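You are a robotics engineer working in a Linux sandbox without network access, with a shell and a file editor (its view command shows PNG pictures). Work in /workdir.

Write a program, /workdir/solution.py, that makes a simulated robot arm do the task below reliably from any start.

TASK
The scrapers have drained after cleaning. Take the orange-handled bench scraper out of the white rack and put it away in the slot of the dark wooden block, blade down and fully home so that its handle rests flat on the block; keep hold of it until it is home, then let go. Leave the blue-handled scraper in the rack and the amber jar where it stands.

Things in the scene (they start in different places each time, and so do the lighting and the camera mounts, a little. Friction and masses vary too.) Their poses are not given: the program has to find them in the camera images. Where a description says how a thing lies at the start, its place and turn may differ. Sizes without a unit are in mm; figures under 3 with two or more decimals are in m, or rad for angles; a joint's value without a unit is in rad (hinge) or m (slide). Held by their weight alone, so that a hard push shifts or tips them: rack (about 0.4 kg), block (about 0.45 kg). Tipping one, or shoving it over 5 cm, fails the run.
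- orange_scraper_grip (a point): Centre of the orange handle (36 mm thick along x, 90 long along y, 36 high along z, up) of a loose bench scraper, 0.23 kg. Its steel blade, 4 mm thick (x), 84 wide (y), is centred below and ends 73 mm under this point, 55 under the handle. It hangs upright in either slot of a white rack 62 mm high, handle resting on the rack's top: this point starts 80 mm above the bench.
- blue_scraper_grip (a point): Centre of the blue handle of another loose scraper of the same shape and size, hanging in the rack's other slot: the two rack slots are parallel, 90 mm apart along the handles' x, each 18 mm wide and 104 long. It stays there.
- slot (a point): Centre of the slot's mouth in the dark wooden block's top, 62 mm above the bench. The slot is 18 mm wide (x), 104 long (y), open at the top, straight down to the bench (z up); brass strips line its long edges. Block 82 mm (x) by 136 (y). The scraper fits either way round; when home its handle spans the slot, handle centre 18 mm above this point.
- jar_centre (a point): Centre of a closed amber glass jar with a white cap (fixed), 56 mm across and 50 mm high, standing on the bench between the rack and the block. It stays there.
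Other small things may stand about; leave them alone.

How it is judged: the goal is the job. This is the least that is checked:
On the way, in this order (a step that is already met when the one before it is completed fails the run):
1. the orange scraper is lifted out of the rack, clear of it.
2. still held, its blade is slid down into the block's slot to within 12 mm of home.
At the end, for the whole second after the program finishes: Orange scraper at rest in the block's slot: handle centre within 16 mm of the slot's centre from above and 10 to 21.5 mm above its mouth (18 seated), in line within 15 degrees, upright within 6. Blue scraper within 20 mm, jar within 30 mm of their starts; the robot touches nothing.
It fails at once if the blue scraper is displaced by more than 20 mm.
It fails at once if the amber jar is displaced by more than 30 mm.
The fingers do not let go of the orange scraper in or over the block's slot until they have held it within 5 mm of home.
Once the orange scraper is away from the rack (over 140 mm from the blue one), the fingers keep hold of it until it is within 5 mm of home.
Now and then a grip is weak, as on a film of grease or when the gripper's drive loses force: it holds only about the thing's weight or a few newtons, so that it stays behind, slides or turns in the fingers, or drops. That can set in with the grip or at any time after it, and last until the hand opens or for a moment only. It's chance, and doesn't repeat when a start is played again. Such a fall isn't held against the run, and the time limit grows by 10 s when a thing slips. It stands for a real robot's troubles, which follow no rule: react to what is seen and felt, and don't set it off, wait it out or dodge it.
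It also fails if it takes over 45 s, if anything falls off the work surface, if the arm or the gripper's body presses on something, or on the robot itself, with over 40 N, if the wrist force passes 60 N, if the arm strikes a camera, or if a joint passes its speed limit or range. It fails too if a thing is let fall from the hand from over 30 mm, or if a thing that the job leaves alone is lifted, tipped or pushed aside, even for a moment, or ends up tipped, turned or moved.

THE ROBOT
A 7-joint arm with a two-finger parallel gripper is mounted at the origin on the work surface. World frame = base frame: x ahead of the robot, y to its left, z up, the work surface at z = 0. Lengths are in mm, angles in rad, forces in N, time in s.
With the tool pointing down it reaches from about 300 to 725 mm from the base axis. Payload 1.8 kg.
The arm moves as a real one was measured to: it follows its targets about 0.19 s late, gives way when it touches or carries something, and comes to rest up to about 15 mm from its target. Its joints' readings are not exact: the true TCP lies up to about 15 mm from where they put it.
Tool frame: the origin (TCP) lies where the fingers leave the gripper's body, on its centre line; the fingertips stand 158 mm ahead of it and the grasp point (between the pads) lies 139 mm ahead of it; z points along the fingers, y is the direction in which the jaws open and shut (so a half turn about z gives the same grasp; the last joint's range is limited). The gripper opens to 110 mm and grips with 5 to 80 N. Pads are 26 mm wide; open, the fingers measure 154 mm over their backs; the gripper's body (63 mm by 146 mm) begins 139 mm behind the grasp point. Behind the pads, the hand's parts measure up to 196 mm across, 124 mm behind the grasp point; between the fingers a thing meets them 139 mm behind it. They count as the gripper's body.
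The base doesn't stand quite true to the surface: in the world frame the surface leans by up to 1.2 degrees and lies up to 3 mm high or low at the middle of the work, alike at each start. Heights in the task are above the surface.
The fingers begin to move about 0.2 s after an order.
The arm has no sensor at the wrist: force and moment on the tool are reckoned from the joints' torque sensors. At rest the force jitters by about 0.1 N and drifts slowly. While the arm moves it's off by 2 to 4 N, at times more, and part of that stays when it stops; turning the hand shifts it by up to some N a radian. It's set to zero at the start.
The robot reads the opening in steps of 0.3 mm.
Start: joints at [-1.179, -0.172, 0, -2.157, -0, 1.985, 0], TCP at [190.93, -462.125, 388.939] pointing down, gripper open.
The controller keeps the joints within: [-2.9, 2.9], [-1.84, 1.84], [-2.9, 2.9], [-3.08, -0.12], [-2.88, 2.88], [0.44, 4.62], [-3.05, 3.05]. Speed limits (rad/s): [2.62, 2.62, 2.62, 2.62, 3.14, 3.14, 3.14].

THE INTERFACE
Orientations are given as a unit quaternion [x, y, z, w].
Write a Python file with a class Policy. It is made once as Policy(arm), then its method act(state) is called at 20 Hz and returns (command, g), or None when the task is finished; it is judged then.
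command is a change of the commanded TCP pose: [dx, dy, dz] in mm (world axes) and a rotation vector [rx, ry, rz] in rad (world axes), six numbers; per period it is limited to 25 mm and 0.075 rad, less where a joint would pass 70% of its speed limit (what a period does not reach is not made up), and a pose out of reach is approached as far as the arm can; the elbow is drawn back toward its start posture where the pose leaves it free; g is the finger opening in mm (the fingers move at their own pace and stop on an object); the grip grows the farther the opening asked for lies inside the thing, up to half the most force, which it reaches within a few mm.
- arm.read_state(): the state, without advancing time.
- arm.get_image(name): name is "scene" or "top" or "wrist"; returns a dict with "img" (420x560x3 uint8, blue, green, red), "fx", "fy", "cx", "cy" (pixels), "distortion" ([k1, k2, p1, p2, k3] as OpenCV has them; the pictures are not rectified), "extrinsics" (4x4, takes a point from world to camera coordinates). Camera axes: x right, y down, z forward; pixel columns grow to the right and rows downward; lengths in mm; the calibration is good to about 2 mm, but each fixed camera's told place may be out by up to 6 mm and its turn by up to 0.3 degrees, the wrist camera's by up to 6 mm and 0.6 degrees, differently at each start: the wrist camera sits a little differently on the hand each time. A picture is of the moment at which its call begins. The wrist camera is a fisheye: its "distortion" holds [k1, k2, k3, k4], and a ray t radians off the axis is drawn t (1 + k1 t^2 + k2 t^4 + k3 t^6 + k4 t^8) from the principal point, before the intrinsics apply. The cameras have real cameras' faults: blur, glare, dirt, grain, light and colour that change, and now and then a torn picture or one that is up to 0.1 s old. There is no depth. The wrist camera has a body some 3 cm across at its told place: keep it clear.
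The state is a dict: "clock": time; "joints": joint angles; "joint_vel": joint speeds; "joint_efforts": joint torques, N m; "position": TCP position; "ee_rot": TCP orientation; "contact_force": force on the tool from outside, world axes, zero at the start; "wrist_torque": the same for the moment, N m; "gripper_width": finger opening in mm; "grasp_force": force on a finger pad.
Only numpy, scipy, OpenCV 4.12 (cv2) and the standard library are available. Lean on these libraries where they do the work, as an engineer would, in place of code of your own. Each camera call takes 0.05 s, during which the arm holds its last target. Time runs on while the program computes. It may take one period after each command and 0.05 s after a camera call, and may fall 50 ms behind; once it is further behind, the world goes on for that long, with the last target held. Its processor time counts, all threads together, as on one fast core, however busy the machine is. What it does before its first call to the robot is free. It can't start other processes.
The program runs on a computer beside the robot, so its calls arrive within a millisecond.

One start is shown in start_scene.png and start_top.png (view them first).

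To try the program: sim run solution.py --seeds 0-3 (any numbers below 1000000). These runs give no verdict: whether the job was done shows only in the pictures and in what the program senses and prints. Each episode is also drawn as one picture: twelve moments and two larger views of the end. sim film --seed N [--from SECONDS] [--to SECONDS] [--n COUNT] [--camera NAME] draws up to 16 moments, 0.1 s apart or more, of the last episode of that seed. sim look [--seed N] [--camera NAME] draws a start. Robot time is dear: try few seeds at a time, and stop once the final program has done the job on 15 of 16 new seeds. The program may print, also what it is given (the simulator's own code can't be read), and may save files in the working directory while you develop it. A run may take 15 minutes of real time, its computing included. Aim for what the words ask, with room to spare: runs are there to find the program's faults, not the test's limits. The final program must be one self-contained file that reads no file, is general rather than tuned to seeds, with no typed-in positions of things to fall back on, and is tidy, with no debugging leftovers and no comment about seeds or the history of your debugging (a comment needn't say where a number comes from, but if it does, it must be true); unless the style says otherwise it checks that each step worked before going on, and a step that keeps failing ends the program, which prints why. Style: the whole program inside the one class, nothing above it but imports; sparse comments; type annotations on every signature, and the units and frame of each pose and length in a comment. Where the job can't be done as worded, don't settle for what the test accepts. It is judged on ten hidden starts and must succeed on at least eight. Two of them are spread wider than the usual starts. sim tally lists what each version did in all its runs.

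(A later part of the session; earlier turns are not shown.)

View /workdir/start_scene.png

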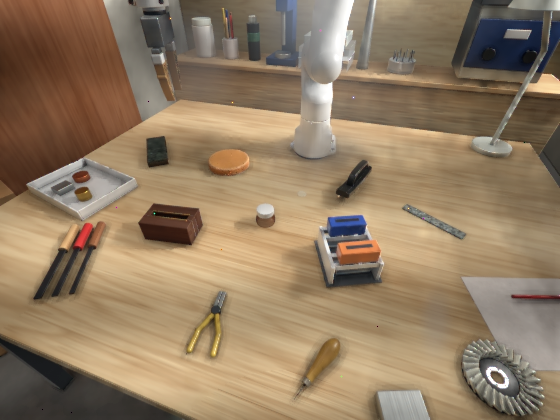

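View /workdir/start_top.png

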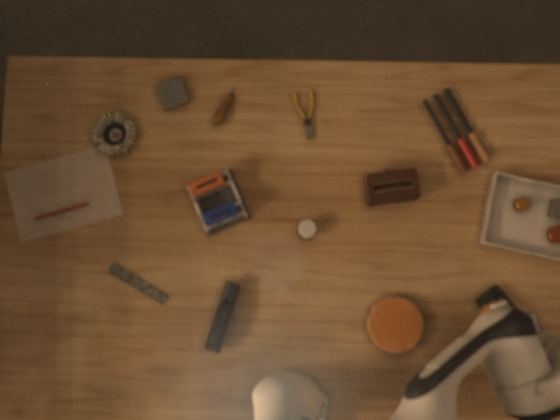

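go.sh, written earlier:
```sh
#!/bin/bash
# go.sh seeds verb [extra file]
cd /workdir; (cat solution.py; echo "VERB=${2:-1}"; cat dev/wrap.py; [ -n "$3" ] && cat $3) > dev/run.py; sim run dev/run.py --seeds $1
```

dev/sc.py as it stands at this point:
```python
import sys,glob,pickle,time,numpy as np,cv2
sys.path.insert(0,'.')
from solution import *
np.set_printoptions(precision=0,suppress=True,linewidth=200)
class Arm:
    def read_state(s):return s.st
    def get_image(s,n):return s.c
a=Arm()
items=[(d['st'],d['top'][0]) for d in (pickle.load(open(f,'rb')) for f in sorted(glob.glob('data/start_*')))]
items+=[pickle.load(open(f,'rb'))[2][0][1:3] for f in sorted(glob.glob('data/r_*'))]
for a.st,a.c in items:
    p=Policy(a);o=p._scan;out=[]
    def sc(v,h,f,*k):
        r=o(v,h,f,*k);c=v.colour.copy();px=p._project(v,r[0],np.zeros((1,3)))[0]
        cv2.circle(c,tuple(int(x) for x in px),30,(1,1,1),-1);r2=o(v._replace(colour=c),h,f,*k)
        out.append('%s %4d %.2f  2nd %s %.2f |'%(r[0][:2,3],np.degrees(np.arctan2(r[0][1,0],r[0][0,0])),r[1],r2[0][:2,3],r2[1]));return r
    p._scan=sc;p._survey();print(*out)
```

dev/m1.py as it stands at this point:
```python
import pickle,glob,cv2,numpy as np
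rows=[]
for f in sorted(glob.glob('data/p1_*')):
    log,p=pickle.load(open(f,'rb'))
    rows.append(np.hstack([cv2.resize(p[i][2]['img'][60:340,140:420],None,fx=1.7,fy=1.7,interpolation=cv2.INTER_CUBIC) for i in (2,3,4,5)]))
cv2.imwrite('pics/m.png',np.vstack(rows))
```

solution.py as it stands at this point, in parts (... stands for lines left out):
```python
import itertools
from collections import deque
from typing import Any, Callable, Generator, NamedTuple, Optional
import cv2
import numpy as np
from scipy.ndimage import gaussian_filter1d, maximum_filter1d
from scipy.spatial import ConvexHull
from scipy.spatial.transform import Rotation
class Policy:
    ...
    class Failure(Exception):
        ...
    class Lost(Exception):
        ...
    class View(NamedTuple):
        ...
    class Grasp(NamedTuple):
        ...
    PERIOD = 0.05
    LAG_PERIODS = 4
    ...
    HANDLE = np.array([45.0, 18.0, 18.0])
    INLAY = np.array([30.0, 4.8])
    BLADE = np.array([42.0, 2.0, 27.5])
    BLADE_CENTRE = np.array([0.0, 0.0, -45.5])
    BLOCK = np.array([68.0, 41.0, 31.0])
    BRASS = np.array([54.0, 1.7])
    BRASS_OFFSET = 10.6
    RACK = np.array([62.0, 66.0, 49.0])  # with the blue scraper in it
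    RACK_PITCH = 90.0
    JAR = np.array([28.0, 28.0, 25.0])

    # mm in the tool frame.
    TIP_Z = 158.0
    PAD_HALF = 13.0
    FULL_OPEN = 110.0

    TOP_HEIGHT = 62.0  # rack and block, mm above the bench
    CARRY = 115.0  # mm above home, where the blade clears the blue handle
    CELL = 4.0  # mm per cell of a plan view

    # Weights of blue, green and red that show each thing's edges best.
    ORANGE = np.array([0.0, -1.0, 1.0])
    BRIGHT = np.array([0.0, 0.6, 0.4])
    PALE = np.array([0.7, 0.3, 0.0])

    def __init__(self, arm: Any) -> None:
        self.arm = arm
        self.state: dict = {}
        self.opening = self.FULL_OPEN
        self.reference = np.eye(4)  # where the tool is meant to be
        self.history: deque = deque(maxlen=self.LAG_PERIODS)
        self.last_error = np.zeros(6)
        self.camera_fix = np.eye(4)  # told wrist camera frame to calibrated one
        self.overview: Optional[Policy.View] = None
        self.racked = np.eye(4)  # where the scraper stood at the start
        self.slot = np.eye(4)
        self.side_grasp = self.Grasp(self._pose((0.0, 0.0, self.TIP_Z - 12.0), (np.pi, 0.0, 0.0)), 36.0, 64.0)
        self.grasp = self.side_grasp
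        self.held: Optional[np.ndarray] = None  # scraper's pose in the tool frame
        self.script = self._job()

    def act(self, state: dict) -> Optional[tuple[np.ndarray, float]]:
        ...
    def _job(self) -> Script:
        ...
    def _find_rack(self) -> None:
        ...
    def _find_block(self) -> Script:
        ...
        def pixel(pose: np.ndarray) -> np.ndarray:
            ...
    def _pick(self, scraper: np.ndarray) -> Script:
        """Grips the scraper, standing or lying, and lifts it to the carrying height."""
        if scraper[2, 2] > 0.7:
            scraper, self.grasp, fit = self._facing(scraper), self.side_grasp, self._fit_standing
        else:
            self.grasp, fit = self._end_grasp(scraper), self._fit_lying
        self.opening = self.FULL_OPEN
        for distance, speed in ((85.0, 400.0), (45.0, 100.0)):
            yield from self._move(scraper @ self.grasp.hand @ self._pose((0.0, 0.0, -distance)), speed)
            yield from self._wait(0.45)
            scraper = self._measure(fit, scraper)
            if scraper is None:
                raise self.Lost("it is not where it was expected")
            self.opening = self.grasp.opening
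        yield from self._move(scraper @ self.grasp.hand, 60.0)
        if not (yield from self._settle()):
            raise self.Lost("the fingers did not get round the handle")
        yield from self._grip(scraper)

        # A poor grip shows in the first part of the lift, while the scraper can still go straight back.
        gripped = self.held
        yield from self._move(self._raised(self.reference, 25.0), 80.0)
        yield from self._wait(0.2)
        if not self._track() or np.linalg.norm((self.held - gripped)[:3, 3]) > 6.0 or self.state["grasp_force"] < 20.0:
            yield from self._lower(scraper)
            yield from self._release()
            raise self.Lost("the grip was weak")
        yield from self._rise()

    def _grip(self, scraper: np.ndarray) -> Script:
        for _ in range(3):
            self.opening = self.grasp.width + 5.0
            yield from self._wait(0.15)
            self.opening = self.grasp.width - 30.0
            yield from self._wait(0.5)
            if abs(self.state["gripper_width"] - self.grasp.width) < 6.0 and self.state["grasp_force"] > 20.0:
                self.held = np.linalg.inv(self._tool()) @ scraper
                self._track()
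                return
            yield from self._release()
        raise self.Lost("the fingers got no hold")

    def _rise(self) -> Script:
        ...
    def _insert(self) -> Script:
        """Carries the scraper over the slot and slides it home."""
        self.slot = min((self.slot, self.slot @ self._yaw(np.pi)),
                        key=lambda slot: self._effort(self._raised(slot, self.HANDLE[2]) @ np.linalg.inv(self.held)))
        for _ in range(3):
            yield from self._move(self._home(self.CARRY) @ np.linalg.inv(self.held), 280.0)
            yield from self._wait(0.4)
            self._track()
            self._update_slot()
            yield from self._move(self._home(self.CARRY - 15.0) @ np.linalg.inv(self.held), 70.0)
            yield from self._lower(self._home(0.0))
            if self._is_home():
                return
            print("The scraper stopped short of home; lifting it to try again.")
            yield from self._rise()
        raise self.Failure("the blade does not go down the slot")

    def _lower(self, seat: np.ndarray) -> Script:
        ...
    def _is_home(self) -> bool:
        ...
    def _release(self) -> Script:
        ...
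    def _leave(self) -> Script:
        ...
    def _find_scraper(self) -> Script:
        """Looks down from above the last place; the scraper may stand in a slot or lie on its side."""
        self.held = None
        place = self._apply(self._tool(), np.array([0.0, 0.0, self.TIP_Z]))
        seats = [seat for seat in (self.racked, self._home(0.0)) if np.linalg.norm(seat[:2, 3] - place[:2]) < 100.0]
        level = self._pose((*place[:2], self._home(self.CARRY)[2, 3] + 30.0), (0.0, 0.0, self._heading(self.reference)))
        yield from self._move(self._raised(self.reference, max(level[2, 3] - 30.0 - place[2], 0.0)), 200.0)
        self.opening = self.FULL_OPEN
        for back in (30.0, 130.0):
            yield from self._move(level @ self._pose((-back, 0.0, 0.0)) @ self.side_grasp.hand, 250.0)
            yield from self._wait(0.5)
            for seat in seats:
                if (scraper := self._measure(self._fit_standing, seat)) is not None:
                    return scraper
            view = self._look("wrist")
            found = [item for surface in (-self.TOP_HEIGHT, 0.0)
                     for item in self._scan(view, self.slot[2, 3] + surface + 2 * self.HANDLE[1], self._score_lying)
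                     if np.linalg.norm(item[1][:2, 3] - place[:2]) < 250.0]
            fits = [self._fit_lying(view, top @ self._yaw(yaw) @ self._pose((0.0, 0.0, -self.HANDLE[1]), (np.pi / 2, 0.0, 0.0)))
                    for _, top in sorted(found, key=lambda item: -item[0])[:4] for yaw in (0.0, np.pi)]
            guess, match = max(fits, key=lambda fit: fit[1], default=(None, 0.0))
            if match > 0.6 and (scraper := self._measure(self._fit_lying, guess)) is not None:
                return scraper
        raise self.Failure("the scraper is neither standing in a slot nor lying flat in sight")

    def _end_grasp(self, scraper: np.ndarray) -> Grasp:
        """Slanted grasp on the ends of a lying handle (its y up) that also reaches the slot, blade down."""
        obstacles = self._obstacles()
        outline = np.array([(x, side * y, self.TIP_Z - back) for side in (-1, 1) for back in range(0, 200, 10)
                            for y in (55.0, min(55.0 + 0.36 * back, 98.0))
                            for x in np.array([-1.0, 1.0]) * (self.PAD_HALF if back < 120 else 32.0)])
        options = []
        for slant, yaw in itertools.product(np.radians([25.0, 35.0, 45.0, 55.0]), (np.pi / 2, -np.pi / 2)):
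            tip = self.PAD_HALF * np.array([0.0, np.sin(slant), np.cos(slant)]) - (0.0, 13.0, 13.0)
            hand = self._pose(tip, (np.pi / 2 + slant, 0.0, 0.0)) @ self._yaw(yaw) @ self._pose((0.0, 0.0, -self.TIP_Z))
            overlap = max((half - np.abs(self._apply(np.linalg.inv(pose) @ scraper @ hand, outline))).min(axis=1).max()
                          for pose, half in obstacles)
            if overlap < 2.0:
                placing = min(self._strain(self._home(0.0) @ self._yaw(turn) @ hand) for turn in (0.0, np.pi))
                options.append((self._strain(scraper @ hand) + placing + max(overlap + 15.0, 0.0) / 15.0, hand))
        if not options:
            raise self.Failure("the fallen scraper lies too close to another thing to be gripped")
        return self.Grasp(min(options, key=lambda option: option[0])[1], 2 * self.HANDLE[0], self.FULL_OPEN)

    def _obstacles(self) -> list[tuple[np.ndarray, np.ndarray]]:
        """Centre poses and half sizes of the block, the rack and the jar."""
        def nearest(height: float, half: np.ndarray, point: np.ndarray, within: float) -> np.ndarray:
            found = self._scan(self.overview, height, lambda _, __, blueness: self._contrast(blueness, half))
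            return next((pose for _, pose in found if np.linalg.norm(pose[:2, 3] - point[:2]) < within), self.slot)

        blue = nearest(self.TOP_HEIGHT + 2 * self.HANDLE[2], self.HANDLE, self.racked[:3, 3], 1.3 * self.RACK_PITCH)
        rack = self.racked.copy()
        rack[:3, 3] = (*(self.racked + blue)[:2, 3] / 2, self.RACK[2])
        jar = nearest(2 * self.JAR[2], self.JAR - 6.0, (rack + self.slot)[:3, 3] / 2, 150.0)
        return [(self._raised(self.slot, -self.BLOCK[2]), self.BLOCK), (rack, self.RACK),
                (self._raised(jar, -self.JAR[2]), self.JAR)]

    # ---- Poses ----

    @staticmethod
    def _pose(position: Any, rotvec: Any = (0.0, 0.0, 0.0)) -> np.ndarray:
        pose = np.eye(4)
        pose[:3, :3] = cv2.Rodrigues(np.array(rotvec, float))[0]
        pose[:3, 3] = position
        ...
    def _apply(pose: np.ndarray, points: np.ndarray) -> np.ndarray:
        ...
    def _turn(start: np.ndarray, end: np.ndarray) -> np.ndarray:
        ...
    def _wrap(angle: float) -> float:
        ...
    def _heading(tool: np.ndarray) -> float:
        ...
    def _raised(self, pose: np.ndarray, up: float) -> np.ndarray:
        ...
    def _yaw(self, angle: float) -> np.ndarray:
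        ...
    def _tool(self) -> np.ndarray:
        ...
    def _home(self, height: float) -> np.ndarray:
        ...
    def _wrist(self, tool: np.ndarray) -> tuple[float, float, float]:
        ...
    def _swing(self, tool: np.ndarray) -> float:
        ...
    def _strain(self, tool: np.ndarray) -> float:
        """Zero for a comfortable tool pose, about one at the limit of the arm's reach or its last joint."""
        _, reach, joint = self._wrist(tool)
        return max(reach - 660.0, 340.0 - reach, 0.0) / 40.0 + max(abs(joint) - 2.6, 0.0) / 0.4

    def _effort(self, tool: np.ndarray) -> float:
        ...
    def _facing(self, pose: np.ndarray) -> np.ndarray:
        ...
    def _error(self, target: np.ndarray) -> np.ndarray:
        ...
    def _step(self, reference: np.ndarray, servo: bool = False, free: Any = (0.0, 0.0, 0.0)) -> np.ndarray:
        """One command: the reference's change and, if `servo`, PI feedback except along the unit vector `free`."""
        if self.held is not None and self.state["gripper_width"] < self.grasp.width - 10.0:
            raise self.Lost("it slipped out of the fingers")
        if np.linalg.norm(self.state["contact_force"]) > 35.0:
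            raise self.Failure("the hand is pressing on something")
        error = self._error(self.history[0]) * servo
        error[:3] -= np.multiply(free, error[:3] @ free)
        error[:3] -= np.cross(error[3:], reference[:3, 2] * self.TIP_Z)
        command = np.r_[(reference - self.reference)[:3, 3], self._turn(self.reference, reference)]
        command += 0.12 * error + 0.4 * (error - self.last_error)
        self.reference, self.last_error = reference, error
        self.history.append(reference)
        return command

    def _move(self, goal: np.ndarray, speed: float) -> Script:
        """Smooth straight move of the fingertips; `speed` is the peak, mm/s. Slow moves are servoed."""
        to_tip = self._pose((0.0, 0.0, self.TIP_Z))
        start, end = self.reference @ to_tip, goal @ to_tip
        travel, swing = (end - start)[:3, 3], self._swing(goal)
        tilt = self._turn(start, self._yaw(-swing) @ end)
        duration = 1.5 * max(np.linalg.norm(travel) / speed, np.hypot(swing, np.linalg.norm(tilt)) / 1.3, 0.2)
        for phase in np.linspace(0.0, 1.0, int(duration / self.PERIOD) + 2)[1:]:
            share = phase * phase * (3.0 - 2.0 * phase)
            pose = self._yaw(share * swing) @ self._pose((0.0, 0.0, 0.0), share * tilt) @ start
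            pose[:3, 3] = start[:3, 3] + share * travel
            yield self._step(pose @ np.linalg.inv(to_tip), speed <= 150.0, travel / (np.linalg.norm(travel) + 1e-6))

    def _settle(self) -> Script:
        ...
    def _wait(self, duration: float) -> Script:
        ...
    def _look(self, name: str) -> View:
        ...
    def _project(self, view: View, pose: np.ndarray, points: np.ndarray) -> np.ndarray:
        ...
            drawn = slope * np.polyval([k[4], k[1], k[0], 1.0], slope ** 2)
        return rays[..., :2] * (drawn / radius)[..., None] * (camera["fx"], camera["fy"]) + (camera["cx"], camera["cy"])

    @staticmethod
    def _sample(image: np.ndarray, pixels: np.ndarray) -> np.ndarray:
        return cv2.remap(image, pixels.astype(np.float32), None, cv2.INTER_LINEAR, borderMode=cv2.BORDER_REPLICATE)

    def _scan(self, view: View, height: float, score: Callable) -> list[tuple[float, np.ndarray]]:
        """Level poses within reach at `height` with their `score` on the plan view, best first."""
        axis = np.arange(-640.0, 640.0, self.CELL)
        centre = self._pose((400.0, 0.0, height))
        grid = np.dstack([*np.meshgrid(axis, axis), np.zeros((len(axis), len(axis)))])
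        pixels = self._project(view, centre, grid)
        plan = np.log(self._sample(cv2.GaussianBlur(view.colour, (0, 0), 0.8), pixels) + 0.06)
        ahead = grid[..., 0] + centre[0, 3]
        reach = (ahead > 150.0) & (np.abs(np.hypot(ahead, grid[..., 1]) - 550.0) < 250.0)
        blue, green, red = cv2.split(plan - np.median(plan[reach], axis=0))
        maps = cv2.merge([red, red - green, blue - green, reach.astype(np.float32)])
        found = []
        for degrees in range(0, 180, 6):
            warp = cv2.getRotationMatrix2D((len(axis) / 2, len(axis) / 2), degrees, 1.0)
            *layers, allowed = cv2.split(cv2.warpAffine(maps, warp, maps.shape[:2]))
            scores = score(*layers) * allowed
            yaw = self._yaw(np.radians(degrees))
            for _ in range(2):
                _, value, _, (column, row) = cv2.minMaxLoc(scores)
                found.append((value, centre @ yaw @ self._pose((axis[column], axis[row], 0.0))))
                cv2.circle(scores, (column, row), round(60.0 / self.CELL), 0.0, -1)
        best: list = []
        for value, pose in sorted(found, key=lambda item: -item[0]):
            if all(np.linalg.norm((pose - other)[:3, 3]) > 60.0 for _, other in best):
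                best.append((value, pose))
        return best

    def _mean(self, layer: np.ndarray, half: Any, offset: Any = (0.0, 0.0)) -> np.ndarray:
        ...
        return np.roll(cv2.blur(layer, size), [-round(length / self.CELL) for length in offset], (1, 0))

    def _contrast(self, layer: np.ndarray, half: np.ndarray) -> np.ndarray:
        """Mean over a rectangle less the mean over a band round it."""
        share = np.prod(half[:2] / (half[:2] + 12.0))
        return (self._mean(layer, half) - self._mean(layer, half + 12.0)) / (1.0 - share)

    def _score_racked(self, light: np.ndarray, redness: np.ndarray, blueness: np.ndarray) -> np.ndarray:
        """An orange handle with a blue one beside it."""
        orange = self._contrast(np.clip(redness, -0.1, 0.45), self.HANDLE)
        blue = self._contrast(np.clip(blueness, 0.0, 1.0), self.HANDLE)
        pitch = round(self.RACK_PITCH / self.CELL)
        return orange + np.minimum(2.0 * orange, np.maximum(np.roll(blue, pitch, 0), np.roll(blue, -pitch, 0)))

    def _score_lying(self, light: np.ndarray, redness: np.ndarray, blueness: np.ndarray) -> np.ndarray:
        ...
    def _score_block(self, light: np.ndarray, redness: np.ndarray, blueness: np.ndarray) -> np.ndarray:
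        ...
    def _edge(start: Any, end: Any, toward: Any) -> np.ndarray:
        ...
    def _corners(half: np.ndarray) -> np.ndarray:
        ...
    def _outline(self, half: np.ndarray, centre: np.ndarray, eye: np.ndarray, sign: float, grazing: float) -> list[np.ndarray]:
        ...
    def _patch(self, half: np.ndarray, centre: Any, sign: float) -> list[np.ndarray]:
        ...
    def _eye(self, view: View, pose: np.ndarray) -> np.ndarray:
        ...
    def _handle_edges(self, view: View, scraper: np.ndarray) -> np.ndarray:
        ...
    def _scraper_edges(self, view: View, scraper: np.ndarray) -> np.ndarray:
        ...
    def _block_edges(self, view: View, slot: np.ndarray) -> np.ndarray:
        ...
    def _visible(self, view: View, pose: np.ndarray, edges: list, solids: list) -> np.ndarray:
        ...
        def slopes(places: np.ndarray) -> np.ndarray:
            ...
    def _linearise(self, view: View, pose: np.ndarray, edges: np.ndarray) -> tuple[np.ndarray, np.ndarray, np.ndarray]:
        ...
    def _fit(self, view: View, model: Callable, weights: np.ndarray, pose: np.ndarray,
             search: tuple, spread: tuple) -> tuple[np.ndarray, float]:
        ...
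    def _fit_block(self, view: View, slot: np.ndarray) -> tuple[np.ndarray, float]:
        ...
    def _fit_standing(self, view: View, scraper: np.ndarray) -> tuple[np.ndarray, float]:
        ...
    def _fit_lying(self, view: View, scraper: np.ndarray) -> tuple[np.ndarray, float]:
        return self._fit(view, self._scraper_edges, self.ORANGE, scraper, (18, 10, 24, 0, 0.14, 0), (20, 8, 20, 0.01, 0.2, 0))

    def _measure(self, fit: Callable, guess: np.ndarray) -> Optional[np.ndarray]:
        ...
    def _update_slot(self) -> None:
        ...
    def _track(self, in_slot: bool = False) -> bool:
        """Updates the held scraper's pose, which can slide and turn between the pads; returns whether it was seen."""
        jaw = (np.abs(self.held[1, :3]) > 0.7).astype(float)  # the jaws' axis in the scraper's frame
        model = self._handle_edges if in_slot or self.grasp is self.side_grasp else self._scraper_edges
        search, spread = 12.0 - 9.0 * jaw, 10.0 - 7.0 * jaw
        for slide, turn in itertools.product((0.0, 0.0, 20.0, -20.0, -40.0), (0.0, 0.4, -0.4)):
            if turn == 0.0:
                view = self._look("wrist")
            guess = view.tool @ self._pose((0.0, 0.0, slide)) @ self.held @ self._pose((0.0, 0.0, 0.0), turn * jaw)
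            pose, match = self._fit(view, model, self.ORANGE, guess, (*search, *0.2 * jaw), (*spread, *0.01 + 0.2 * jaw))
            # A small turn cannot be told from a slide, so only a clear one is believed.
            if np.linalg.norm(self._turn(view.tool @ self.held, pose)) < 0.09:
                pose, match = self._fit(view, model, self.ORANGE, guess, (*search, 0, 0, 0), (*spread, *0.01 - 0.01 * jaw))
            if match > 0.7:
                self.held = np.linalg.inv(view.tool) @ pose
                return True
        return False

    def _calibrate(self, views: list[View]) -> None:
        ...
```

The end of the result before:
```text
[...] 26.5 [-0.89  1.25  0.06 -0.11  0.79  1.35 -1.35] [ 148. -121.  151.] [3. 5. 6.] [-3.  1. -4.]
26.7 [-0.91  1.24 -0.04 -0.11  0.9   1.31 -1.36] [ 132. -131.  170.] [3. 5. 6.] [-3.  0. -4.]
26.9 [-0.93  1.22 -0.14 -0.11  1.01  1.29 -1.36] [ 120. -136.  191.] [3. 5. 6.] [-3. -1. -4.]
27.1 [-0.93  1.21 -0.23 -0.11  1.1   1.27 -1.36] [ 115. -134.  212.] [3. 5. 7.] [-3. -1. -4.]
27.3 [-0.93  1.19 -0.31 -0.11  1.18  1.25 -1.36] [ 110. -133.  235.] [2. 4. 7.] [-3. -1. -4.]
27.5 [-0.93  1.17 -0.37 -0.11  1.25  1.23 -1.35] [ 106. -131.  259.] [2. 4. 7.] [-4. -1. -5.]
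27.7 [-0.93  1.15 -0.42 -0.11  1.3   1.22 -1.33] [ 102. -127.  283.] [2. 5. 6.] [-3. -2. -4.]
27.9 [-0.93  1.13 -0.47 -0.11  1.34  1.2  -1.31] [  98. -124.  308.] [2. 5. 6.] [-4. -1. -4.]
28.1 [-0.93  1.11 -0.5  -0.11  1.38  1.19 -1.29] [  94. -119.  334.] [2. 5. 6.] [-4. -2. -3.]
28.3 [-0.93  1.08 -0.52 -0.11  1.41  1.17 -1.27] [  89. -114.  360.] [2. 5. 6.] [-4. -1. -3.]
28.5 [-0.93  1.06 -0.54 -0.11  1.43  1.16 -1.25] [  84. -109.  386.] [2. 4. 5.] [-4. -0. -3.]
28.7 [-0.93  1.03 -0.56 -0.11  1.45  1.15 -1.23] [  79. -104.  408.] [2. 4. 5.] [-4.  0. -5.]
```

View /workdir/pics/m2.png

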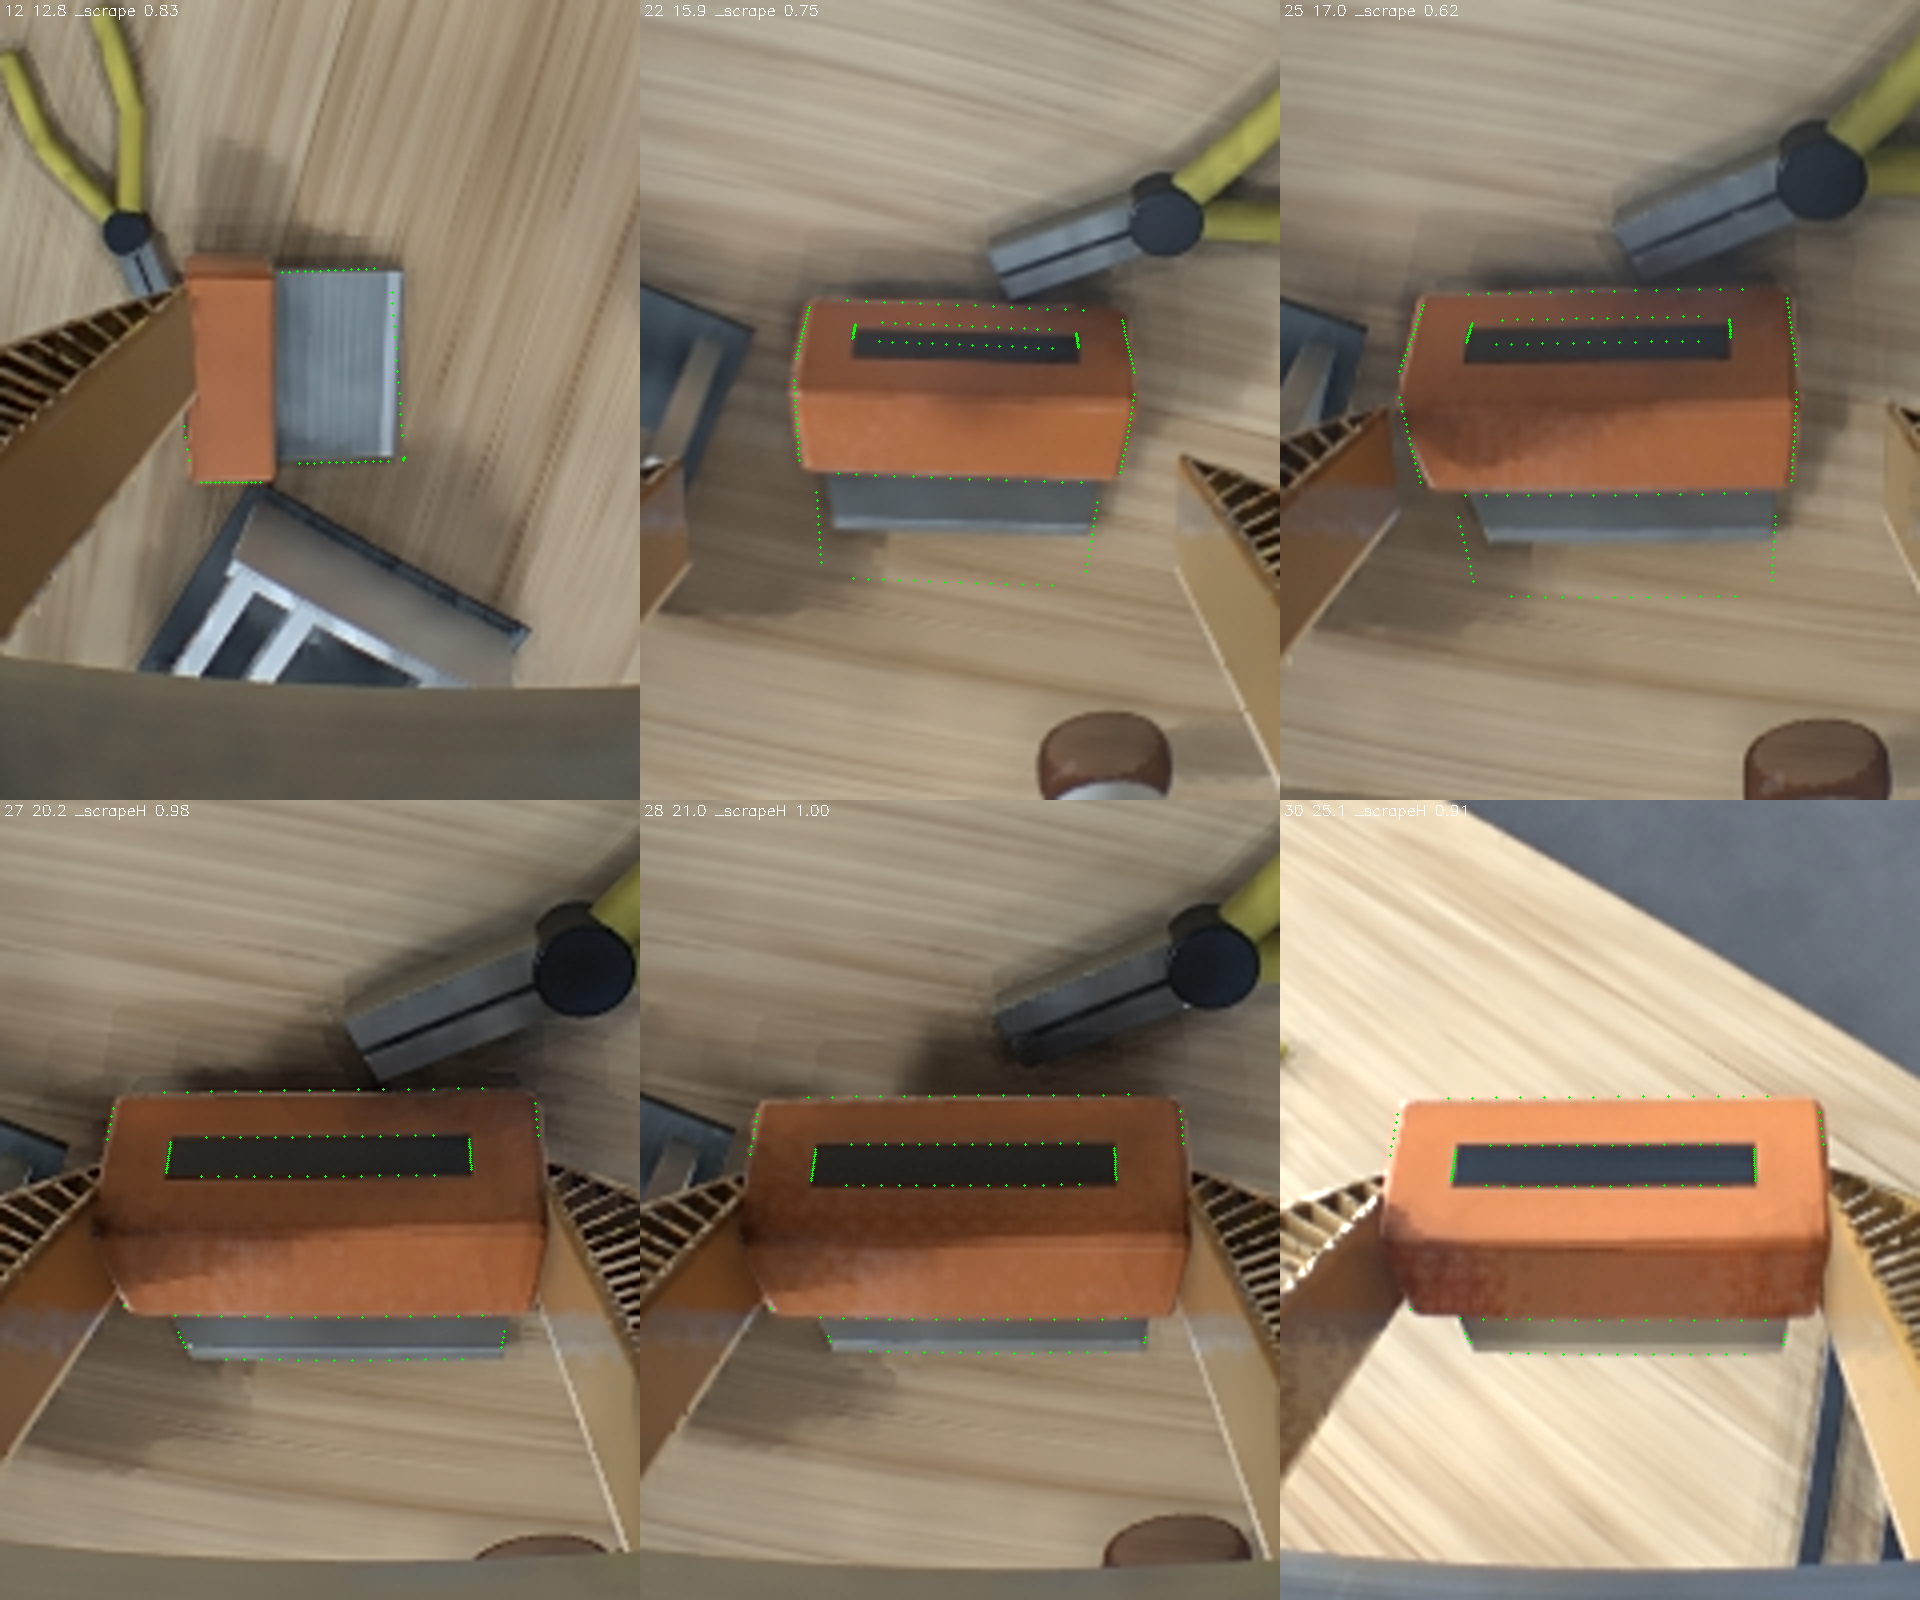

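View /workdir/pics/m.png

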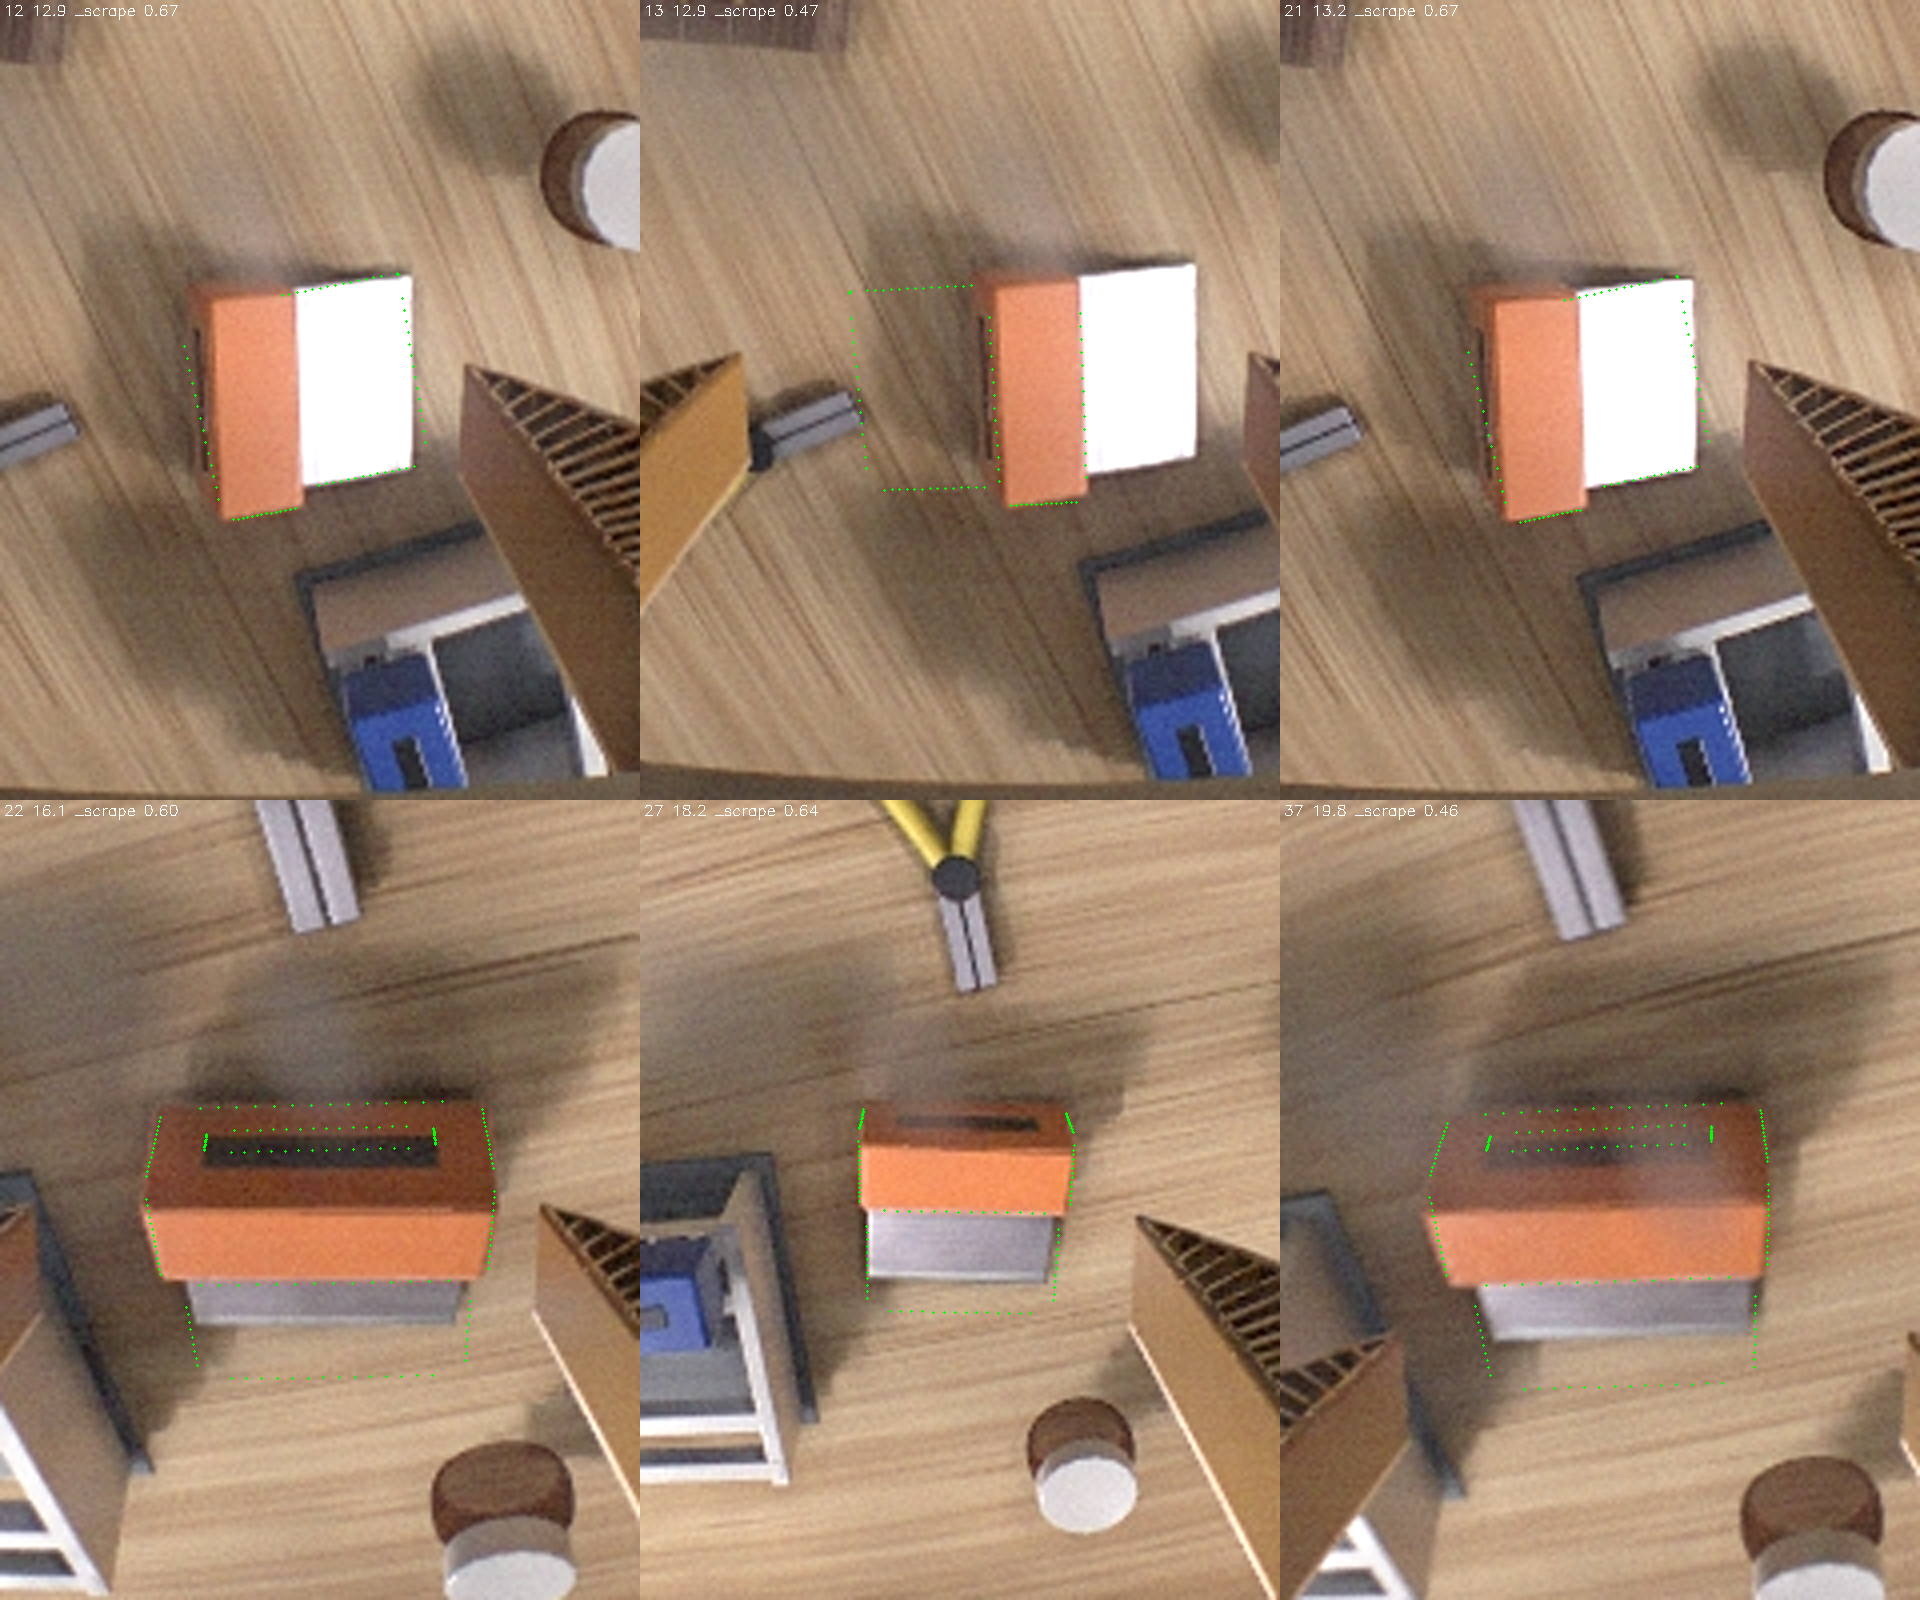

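```bash
cd /workdir; python3 - <<'E'
s=open('solution.py').read()
def rep(a,b):
    global s
    assert s.count(a)==1,(s.count(a),a)
    s=s.replace(a,b)
rep('''score: Callable) -> list[tuple[float, np.ndarray]]:
        """Level poses within reach at `height` with their `score` on the plan view, best first."""
        axis = np.arange(-640.0, 640.0, self.CELL)
        centre = self._pose((400.0, 0.0, height))
''','''score: Callable, near: Any = (400.0, 0.0),
              radius: float = 560.0) -> list[tuple[float, np.ndarray]]:
        """Level poses within reach and `radius` of `near`, at `height`, with their `score`, best first."""
        axis = np.arange(-radius - 100.0, radius + 100.0, self.CELL)
        centre = self._pose((*near[:2], height))
''')
rep('''        ahead = grid[..., 0] + centre[0, 3]
        reach = (ahead > 150.0) & (np.abs(np.hypot(ahead, grid[..., 1]) - 550.0) < 250.0)
        blue, green, red = cv2.split(plan - np.median(plan[reach], axis=0))
        maps = cv2.merge([red, red - green, blue - green, reach.astype(np.float32)])
''','''        world = self._apply(centre, grid)
        reach = (world[..., 0] > 150.0) & (np.abs(np.linalg.norm(world[..., :2], axis=2) - 550.0) < 250.0)
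        blue, green, red = cv2.split(plan - np.median(plan[reach], axis=0))
        maps = cv2.merge([red, red - green, blue - green, np.float32(reach & (np.linalg.norm(grid, axis=2) < radius))])
''')
a=s.index("        def nearest(");b=s.index("    # ---- Poses")
s=s[:a]+'''        _, blue = self._scan(self.overview, self.TOP_HEIGHT + 2 * self.HANDLE[2], self._score_blue,
                             self.racked[:3, 3], 1.2 * self.RACK_PITCH)[0]
        rack = self.racked.copy()
        rack[:3, 3] = (*(self.racked + blue)[:2, 3] / 2, self.RACK[2])
        _, jar = self._scan(self.overview, 2 * self.JAR[2], self._score_cap, (rack + self.slot)[:3, 3] / 2, 140.0)[0]
        return [(self._raised(self.slot, -self.BLOCK[2]), self.BLOCK), (rack, self.RACK),
                (self._raised(blue, -self.HANDLE[2]), self.HANDLE), (self._raised(jar, -self.JAR[2]), self.JAR)]

'''+s[b:]
rep("of the block, the rack and the jar","of the block, the rack, the blue handle and the jar")
rep("RACK = np.array([62.0, 66.0, 49.0])  # with the blue scraper in it","RACK = np.array([64.0, 72.0, 31.0])")
rep('''    def _score_racked(''','''    def _score_blue(self, light: np.ndarray, redness: np.ndarray, blueness: np.ndarray) -> np.ndarray:
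        return self._contrast(np.clip(blueness, 0.0, 1.0), self.HANDLE)

    def _score_cap(self, light: np.ndarray, redness: np.ndarray, blueness: np.ndarray) -> np.ndarray:
        """The jar's white cap."""
        return self._contrast(np.clip(blueness, 0.0, 0.4) * (light > -0.4), self.JAR - 10.0)

    def _score_racked(''')
rep("blue = self._contrast(np.clip(blueness, 0.0, 1.0), self.HANDLE)\n        pitch","blue = self._score_blue(light, redness, blueness)\n        pitch")
rep('''2 * self.HANDLE[1], self._score_lying)
                     if np.linalg.norm(item[1][:2, 3] - place[:2]) < 250.0]
            fits = [self._fit_lying(view, top @ self._yaw(yaw) @ self._pose((0.0, 0.0, -self.HANDLE[1]), (np.pi / 2, 0.0, 0.0)))
''','''2 * self.HANDLE[1], self._score_lying, place, 260.0)]
            fits = [self._fit_lying(view, top @ self._yaw(yaw) @ lying)
''')
rep('''        self.opening = self.FULL_OPEN
        for back in''','''        self.opening = self.FULL_OPEN
        # It comes to rest on an edge of the handle and the tip of the blade.
        lying = self._pose((0.0, 0.0, -14.0), (np.pi / 2 - 0.29, 0.0, 0.0))
        for back in''')
rep("(18, 10, 24, 0, 0.14, 0), (20, 8, 20, 0.01, 0.2, 0)","(18, 8, 21, 0.1, 0.12, 0), (20, 4, 20, 0.05, 0.2, 0.02)")
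rep("[25.0, 35.0, 45.0, 55.0]","[25.0, 35.0, 45.0, 55.0, 65.0]")
rep('''                options.append((self._strain(scraper @ hand) + placing + max(overlap + 15.0, 0.0) / 15.0, hand))
''','''                picking = self._strain(scraper @ hand @ self._pose((0.0, 0.0, -self.STAND_OFF)))
                options.append((picking + placing + max(overlap + 15.0, 0.0) / 15.0 + 0.5 * abs(slant - 0.9), hand))
''')
rep("((85.0, 400.0), (45.0, 100.0))","((self.STAND_OFF, 400.0), (45.0, 100.0))")
rep("    CELL = 4.0","    STAND_OFF = 85.0  # mm short of a grasp, where the handle is first measured\n    REACH = 700.0  # mm from shoulder to wrist; any farther and the elbow locks straight\n    CELL = 4.0")
rep("max(reach - 660.0,","max(reach + 40.0 - self.REACH,")
rep('''            yield self._step(pose @ np.linalg.inv(to_tip), speed''','''            pose = pose @ np.linalg.inv(to_tip)
            bearing, reach, _ = self._wrist(pose)
            pose[:2, 3] -= max(reach - self.REACH, 0.0) * np.array([np.cos(bearing), np.sin(bearing)])
            yield self._step(pose, speed''')
rep('''        error = self._error(self.history[0]) * servo
''','''        error = self._error(self.history[0])
        if np.linalg.norm(error[:3]) > 80.0:
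            raise self.Failure("the arm does not follow its targets")
        error *= servo
''')
rep('''                self.held = np.linalg.inv(self._tool()) @ scraper
                self._track()
''','''                # Closing the pads has centred and squared the handle between them.
                nominal, found = np.linalg.inv(self.grasp.hand), np.linalg.inv(self._tool()) @ scraper
                self.held = self._pose((0.0, 0.0, 0.0), self._turn(nominal, found) * (0.0, 1.0, 0.0)) @ nominal
                self.held[:3, 3] = found[:3, 3] * (1.0, 0.0, 1.0)
                self._track()
''')
rep("*0.01 + 0.2 * jaw","*0.003 + 0.2 * jaw");rep("*0.01 - 0.01 * jaw","*0.003 - 0.003 * jaw")
rep('''        for _ in range(3):
            yield from self._move(self._home(self.CARRY) @ np.linalg.inv(self.held), 280.0)
            yield from self._wait(0.4)
            self._track()
            self._update_slot()
''','''        yield from self._move(self._home(self.CARRY) @ np.linalg.inv(self.held), 280.0)
        yield from self._wait(0.4)
        self._update_slot()
        for _ in range(3):
            self._track()
''')
open('solution.py','w').write(s)
E
cat > dev/sc3.py <<'E'
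exec(open('dev/sc.py').read().split("for a.st,a.c")[0])
items=items[:6]+[(items[0][0],dict(items[0][1],img=cv2.imread(f))) for f in sorted(glob.glob('tops/*'))]
ims=[]
for i,(a.st,a.c) in enumerate(items):
    p=Policy(a);im=cv2.convertScaleAbs(a.c['img'],alpha=130/np.median(a.c['img']));p._find_rack();v=p.overview
    px=lambda q:p._project(v,q,np.zeros(3))
    p.slot=[q for _,q in p._scan(v,62,p._score_block) if all(np.linalg.norm(px(q)-px(o))>60 for o in (p.racked,p._tool()))][0]
    for q,h in p._obstacles():
        cv2.polylines(im,[p._project(v,q,np.array([(1,1,1),(1,-1,1),(-1,-1,1),(-1,1,1)])*h).round().astype(np.int32)],True,(0,255,0))
    ims.append(im[125:305,150:470])
cv2.imwrite('pics/m.png',np.vstack([np.hstack(ims[i:i+6]) for i in range(0,54,6)]))
E
python3 dev/sc3.py; mv data/r_* old/; dev/go.sh 6-7 0 dev/drop.py
```

View /workdir/pics/m.png

```text
seed 6: ran (32.32 s, 0.28 s of it while the program computed)
  peaks (forces smoothed over 0.04 s; joint_speed as a share of its limit): {'wrist_N': 5.38, 'joint_speed': 0.7}
  printed:
    Looking for the scraper again: it slipped out of the fingers.
    obst 
    END [638.8  -5.2  18.4] blade [-0.9  0.3 -0.3] toolz [-1.2  0.2 -9.9] toolx [ 9.3 -3.4 -1.2] [ -0.  594.8   0.3] [array([ -0.4, 953.8,  -3. ]), array([ -0.2, 396.2,   0.3])]
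    28.9 LOWER entry [ 0.6  1.  55.8] max [1.3 3.6] end [ 0.7 -3.6  0.1] F [-3.6 -1.   3.8] grip 40 held [ -3.1   0.1 152. ]
       home True [ 0.7 -4.   0. ]
    Done: the scraper is home in the block.
    weak: [(11.07, 0, 38.9), (11.12, 0, 40.8), (11.17, 0, 41.6), (11.22, 0, 41.9), (11.27, 0, 41.9), (11.32, 0, 41.9)] ... [(11.47, 0, 41.9), (11.52, 0, 32.9)] 10
    min match 0.00 final [ 1.1 -2.1  0.9] qmax [1.2 0.6 0.4 2.5 2.7 3.  2.9]
    data/r_1799220511931.pkl
seed 7: ran (31.72 s, 0.57 s of it while the program computed)
  peaks (forces smoothed over 0.04 s; joint_speed as a share of its limit): {'wrist_N': 6.07, 'joint_speed': 0.67}
  printed:
    Looking for the scraper again: it slipped out of the fingers.
    obst 
    END [664.8  60.9  16.5] blade [-0.9 -0.  -0.3] toolz [-1.1  0.1 -9.9] toolx [ 9.9  0.3 -1.1] [  0.1 620.4   0. ] [array([ -0.2, 764.6,   2.4]), array([ -1. , 475.3,  -1.6])]
    27.9 LOWER entry [ 0.  -4.7 57.2] max [2.1 4.8] end [-0.9 -1.5 -4.5] F [-6.  -0.9  5.1] grip 40 held [ -2.   -0.4 152. ]
       home True [-0.8 -0.3 -4.1]
    Done: the scraper is home in the block.
    weak: [(11.02, 0, 38.9), (11.07, 0, 40.8), (11.12, 0, 41.6), (11.17, 0, 41.9), (11.22, 0, 41.9), (11.27, 0, 41.9)] ... [(11.42, 0, 41.9), (11.47, 0, 32.9)] 10
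    min match 0.00 final [-1.2  2.3 -5.2] qmax [1.3 0.7 0.4 2.4 1.3 2.6 2.6]
    data/r_1799220511436.pkl
seed 6 drawn, picture: /workdir/pics/film_29_6.png
seed 7 drawn, picture: /workdir/pics/film_29_7.png
2 run
```

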